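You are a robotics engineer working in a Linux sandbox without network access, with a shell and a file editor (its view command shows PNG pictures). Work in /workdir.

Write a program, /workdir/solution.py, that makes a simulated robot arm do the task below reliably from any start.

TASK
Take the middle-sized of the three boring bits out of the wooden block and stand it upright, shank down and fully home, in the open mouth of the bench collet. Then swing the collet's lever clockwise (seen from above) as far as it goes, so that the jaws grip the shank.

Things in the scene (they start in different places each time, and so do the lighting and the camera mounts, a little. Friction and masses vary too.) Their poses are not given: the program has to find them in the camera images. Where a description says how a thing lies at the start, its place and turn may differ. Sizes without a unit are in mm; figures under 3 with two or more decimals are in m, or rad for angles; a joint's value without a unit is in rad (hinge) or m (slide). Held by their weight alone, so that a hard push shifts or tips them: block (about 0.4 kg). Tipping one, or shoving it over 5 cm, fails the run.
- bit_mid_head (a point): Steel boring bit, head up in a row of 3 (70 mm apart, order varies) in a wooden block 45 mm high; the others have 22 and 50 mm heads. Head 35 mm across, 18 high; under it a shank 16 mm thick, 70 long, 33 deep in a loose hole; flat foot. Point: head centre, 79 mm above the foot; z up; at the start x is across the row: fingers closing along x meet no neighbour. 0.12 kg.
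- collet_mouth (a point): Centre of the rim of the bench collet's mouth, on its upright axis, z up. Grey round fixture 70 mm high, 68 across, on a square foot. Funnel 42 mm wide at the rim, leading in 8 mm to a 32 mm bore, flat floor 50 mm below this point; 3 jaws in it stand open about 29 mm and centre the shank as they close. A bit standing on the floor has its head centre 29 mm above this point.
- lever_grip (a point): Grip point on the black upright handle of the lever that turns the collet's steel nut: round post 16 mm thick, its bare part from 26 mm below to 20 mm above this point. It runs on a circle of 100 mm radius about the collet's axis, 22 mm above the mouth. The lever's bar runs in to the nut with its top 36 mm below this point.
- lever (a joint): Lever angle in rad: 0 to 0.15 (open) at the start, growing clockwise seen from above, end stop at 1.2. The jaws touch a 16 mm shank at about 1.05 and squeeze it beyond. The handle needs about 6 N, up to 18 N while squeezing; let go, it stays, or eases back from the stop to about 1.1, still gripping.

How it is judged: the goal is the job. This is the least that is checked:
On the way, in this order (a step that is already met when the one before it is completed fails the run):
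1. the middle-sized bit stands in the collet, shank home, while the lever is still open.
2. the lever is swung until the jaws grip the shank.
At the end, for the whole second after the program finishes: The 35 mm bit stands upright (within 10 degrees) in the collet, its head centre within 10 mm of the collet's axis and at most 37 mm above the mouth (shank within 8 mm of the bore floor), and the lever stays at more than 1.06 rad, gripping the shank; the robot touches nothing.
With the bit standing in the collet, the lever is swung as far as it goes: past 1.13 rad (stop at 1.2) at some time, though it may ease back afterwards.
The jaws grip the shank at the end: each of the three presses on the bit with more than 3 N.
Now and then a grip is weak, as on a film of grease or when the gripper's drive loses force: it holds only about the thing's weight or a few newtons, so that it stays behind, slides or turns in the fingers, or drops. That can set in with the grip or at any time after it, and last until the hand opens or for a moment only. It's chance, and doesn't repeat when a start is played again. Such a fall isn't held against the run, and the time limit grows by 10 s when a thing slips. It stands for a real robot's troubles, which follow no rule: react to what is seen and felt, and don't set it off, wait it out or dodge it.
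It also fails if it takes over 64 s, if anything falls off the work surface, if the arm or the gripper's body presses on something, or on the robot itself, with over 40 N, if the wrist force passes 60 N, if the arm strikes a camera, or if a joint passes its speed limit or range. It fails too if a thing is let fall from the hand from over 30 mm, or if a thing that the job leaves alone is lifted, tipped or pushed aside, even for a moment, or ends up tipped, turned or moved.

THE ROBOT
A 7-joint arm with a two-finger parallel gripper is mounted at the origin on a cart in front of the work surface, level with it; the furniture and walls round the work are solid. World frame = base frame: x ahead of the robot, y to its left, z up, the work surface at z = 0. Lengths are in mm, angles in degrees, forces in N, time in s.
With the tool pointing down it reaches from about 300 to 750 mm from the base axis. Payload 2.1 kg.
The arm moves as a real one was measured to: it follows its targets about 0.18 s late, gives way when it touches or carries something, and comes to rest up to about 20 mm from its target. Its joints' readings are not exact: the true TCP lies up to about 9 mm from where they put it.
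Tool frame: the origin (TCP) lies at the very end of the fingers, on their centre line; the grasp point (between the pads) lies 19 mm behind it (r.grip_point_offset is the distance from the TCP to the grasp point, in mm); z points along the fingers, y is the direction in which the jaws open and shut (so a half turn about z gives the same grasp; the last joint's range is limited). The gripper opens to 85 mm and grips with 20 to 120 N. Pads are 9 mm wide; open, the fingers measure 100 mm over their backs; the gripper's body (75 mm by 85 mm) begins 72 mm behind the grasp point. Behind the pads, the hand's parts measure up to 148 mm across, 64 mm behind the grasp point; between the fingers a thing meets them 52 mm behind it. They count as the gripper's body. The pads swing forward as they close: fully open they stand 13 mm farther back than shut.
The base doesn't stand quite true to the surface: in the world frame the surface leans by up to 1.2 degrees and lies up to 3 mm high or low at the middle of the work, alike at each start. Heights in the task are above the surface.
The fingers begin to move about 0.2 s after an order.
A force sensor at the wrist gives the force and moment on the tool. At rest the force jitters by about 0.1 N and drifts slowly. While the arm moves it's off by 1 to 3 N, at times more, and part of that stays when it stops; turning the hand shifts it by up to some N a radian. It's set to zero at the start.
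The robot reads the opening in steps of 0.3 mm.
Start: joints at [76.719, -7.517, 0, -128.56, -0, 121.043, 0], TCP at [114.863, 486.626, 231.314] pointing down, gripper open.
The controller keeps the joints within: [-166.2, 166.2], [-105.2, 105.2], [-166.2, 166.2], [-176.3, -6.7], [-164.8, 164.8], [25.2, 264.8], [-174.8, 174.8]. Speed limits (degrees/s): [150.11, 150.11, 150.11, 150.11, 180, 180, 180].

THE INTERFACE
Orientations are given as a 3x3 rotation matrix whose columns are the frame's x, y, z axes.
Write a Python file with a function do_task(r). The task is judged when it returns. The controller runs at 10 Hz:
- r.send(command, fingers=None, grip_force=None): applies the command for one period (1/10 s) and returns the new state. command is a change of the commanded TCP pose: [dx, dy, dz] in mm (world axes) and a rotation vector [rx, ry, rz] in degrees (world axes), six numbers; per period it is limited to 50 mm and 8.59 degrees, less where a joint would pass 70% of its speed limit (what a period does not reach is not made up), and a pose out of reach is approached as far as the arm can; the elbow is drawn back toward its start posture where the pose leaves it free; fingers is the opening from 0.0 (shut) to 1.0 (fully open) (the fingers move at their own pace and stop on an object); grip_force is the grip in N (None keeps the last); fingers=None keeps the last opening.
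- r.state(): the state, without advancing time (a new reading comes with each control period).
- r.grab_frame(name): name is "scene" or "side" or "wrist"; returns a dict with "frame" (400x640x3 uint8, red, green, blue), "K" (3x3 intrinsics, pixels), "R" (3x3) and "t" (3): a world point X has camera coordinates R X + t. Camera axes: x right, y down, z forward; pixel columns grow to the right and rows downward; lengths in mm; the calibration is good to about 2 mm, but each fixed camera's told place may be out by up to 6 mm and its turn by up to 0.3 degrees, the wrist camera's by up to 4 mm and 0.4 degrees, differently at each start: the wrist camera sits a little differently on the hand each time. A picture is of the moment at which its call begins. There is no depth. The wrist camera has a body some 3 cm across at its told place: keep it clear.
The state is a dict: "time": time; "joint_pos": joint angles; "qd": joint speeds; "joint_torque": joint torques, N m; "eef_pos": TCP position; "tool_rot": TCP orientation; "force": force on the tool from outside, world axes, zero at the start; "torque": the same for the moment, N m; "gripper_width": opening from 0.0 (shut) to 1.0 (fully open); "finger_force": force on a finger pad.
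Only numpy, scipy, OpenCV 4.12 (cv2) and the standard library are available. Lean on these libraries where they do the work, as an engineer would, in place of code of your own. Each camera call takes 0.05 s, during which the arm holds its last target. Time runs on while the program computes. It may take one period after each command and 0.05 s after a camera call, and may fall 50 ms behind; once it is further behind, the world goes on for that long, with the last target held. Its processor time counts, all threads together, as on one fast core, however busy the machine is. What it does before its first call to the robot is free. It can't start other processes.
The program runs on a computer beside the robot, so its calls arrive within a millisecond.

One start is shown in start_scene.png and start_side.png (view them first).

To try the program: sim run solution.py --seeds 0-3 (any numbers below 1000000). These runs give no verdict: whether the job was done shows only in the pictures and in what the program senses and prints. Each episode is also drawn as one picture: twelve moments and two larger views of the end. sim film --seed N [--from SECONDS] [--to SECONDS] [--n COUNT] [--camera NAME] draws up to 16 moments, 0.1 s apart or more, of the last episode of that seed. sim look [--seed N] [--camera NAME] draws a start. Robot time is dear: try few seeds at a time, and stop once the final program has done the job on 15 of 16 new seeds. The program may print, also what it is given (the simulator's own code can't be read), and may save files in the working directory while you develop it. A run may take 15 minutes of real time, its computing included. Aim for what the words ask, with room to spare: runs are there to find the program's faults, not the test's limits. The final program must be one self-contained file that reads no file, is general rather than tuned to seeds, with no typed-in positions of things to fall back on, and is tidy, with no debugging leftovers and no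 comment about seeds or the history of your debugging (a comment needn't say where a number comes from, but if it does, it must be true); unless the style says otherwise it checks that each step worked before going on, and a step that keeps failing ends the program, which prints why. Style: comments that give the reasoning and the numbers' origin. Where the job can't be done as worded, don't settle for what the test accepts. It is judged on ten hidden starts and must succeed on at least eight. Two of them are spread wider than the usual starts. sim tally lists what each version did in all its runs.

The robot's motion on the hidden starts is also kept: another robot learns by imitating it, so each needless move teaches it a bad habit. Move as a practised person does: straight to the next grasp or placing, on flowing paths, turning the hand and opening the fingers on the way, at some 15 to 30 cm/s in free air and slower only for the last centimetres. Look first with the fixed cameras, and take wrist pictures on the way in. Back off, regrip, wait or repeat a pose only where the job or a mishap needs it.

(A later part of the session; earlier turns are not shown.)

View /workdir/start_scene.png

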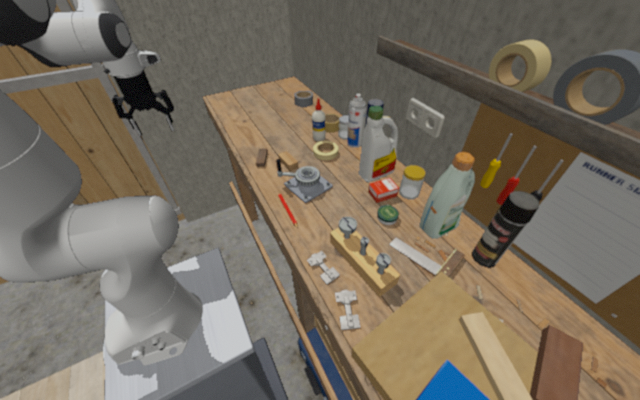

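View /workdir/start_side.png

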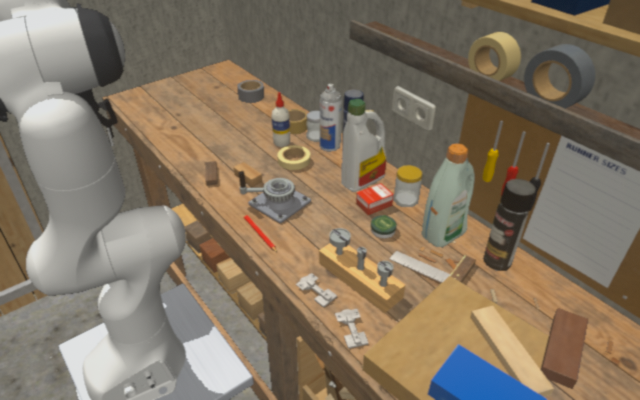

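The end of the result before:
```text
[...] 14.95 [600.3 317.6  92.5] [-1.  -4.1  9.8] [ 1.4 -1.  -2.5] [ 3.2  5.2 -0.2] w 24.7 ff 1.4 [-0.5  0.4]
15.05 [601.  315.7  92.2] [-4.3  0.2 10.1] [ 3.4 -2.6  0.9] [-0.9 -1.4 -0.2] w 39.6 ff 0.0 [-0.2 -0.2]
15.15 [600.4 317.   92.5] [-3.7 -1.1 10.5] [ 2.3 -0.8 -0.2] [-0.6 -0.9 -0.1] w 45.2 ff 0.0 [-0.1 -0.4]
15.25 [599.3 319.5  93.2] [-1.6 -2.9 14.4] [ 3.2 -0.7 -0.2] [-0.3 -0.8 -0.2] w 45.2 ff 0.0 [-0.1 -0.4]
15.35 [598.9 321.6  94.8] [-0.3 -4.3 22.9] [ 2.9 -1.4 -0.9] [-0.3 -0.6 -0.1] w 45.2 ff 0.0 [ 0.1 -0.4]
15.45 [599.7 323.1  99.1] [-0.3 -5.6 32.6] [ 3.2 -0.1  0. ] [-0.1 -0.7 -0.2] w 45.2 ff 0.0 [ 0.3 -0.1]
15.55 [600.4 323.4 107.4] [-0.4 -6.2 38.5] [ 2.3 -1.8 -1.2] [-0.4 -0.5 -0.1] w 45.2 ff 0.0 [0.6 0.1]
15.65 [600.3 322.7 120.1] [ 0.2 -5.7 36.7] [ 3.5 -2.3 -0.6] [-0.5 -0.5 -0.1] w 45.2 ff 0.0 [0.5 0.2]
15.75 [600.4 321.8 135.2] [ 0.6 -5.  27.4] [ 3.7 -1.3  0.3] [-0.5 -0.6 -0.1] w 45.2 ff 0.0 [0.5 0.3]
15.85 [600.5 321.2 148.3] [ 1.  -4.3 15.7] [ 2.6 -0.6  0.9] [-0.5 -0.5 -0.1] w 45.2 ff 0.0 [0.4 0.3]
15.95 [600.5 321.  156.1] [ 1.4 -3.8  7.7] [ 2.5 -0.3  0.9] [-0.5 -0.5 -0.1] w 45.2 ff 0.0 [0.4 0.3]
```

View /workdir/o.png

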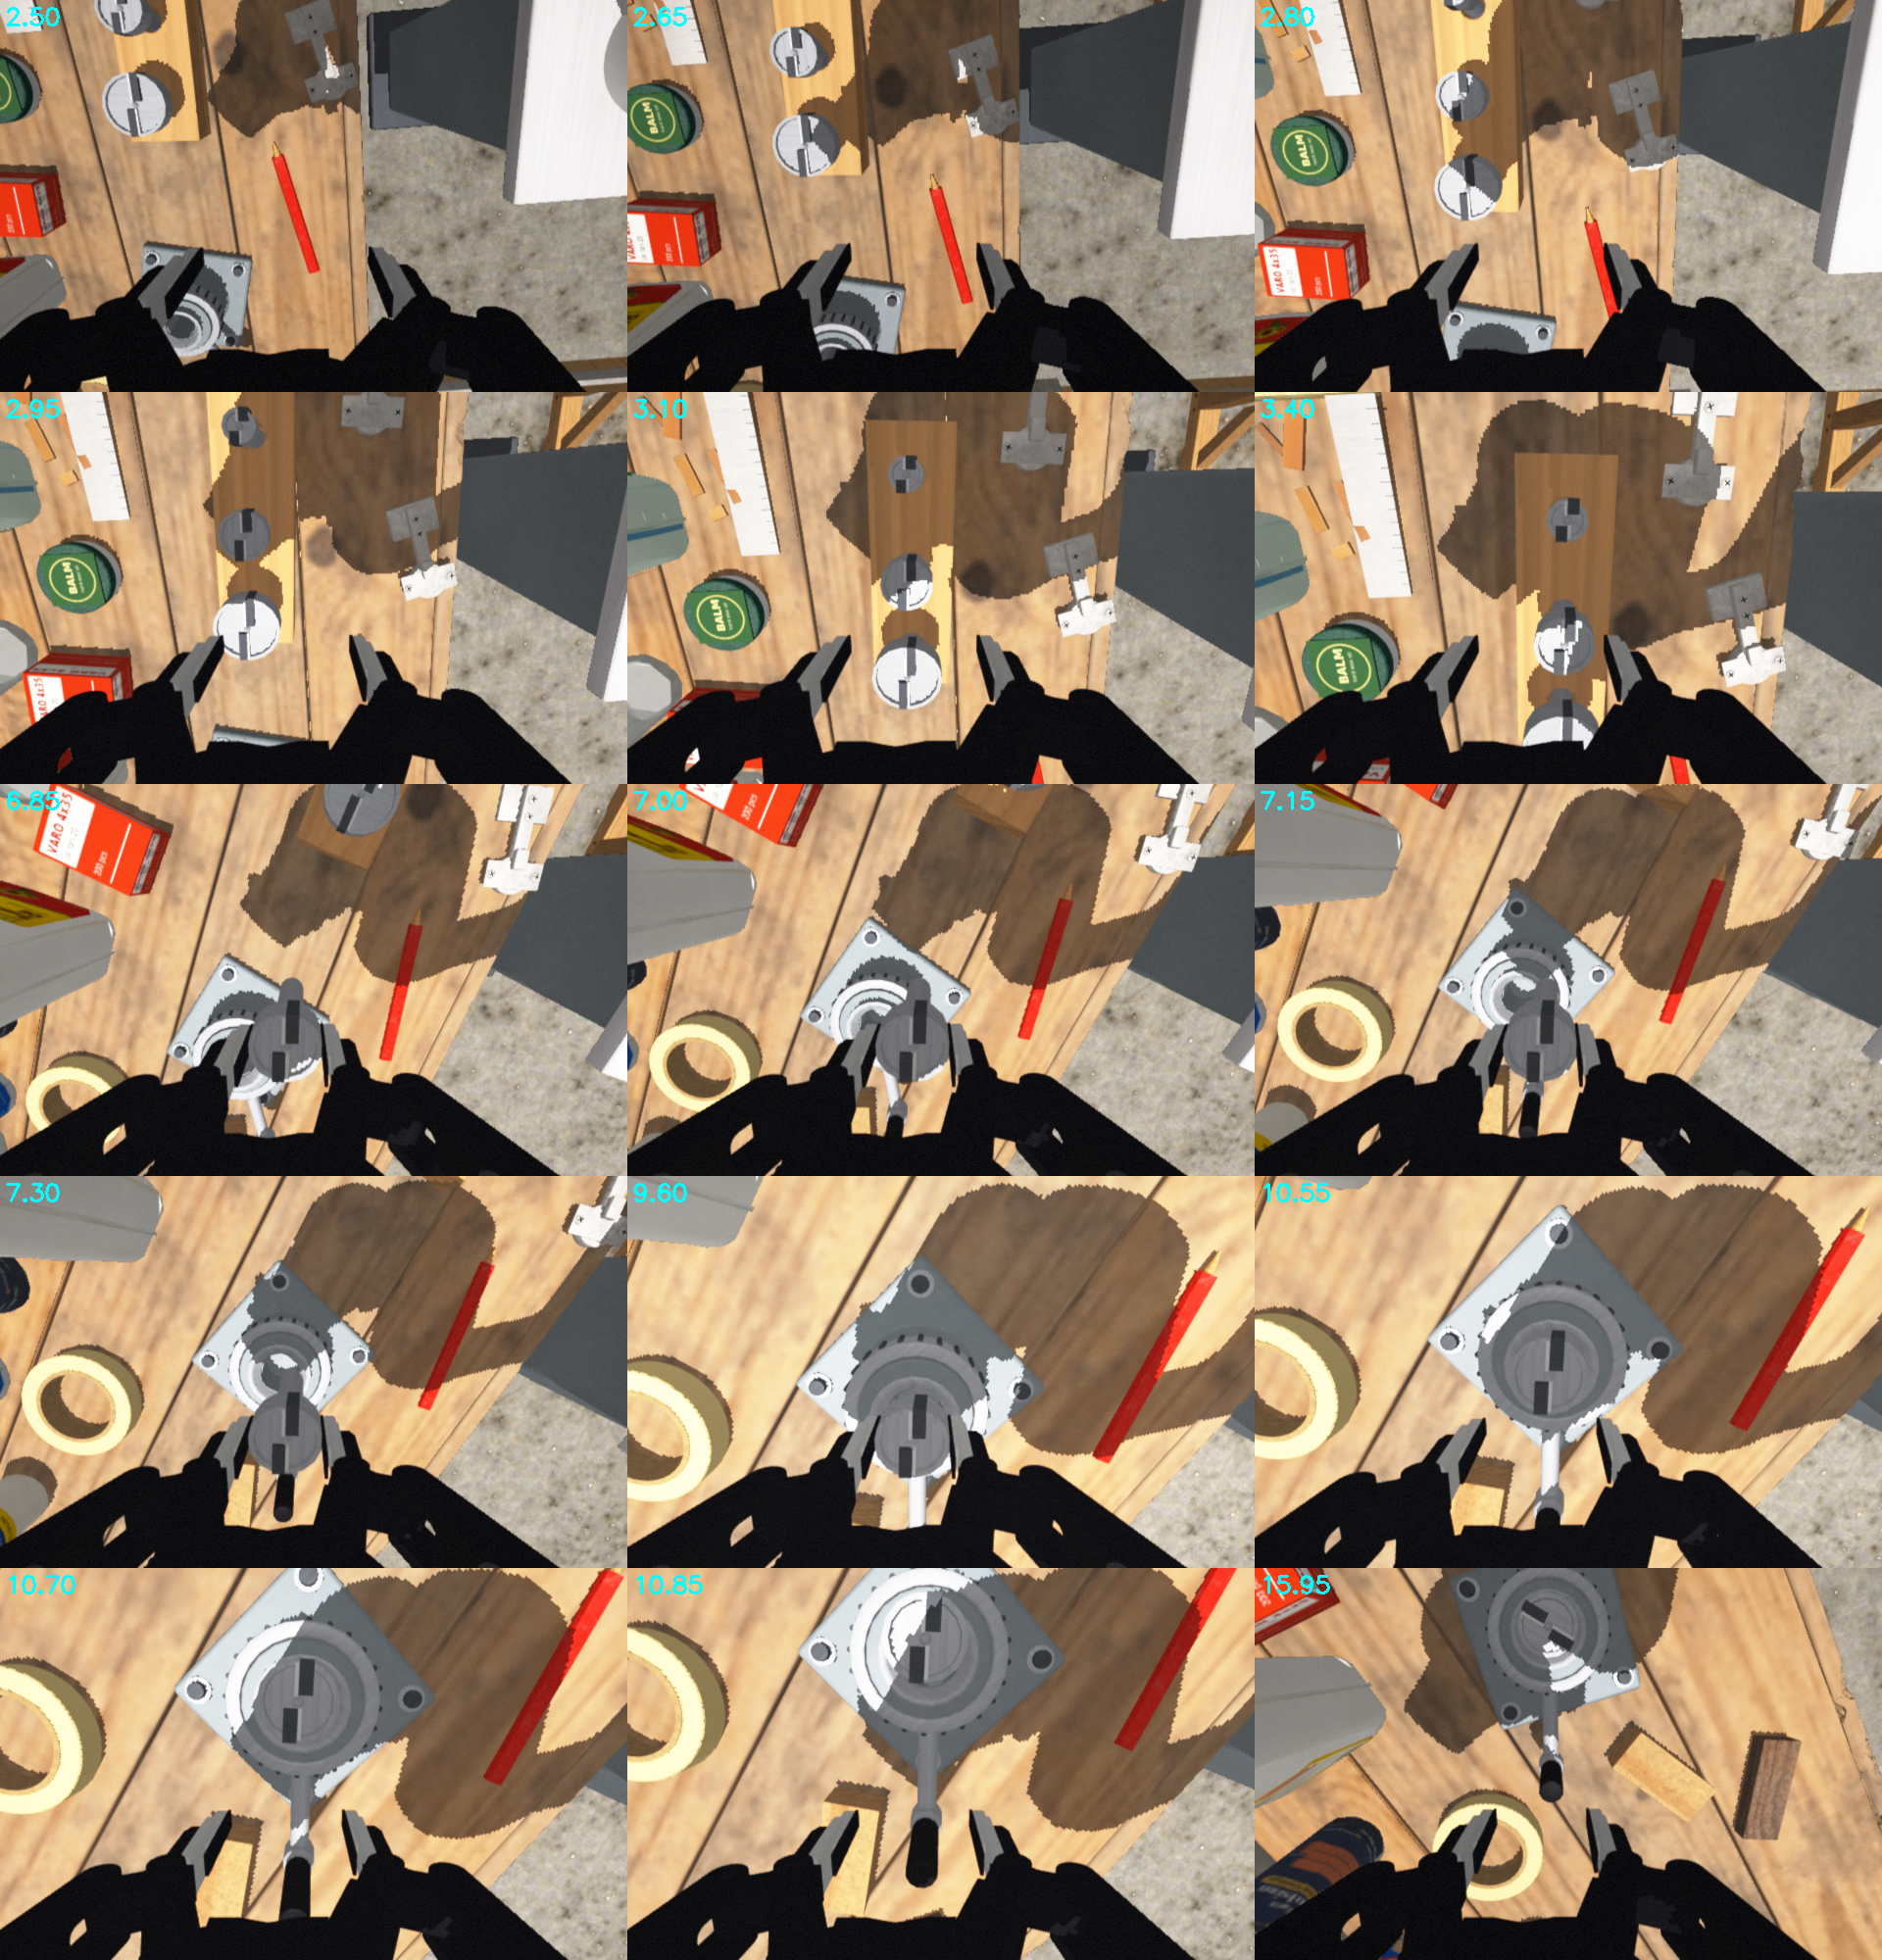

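```bash
cd /workdir; cat > idn.py <<'E'
import pickle,glob,numpy as np
np.set_printoptions(precision=2,suppress=True,linewidth=200)
log,fr=pickle.load(open(glob.glob('logs/*')[0],'rb'))
c=np.array([114.863,486.626,231.314]);H=[(0,*c)]
for cm,fi,s in log:
    H.append((s['time']-.0999,*c));c=c+cm[:3];H.append((s['time'],*c))
H=np.array(H);L=[s for _,_,s in log if s['time']<9.2]
t=np.array([s['time'] for s in L]);P=np.array([s['eef_pos'] for s in L])
ref=lambda t:np.stack([np.interp(t,H[:,0],H[:,k]) for k in(1,2,3)],1)
for lag in np.arange(.14,.25,.02):
  e=np.mean([ref(t-lag+d) for d in(-.06,0,.06)],0)-P
  print(lag.round(2),e.std(0),np.diff(e,axis=0).std(0))
e=np.mean([ref(t-.18+d) for d in(-.06,0,.06)],0)-P
for a,b in list(zip(t,e))[::2]:print('%.2f'%a,b)
R0=log[0][2]['tool_rot'];F=[s for _,_,s in log if s['time']<4.7 or 10.1<s['time']<11.4 or s['time']>15.2]
A=np.vstack([s['tool_rot']-R0 for s in F]);y=np.hstack([s['force'] for s in F]);b=np.linalg.lstsq(A[:,:2],y)[0];print(b,(A[:,:2]@b-y).reshape(-1,3).std(0),y.reshape(-1,3).std(0))
E
python3 idn.py
```

```text
0.14 [6.39 8.04 6.45] [1.8  2.11 2.34]
0.16 [5.82 5.43 5.08] [1.6  1.62 1.94]
0.18 [5.71 3.5  3.85] [1.48 1.21 1.57]
0.2 [6.05 3.31 2.8 ] [1.45 1.09 1.26]
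0.22 [6.65 4.98 2.12] [1.49 1.22 1.1 ]
0.24 [7.41 7.47 2.15] [1.56 1.59 1.15]
0.40 [0.12 0.53 2.89]
0.60 [ 2.6  -3.94  4.29]
0.80 [  2.94 -11.99   8.94]
1.00 [ -5.03 -13.25   8.  ]
1.20 [ -9.1  -11.42   5.22]
1.40 [-8.01 -8.66  4.2 ]
1.60 [-6.18 -6.79  4.33]
1.80 [-4.96 -5.89  4.86]
2.00 [ 0.44 -3.75  7.71]
2.20 [ 7.5  -3.49  5.75]
2.50 [11.27 -3.39  1.74]
2.80 [12.53 -4.24  0.72]
3.10 [14.18 -5.22  1.07]
3.40 [ 9.39 -0.73  3.6 ]
3.65 [ 3.74 -1.59  1.68]
3.85 [2.42 0.77 4.76]
4.05 [-0.12  3.66  9.71]
4.25 [-1.44  2.74 10.18]
4.45 [-2.06  0.33  8.76]
4.65 [-1.82 -1.17  7.85]
4.85 [-1.27 -1.22  7.77]
5.05 [-1.24 -1.67  6.26]
5.25 [-0.66 -1.75  6.98]
5.45 [-0.6  -1.4   9.13]
5.65 [-0.87 -1.43 18.45]
5.85 [-0.8  -3.81 20.18]
6.05 [-1.25 -3.52 11.76]
6.25 [ 0.01 -0.89  6.59]
6.45 [ 3.85 -3.72  6.98]
6.65 [ 7.51 -6.13  7.35]
6.85 [ 9.04 -4.58  7.75]
7.15 [ 9.47 -4.7   7.27]
7.45 [11.56 -2.42  8.3 ]
7.70 [11.22 -0.98  9.63]
7.90 [ 9.14 -1.04  9.  ]
8.10 [ 5.65 -1.74  5.68]
8.30 [ 3.65 -2.08  2.34]
8.50 [ 3.68 -1.91  3.81]
8.70 [ 4.35 -1.29  6.24]
8.90 [ 4.51 -1.11  7.83]
9.10 [ 4.08 -1.19  5.71]
[ 8.47 -0.56] [0.8  0.64 0.58] [2.86 0.99 0.63]
```

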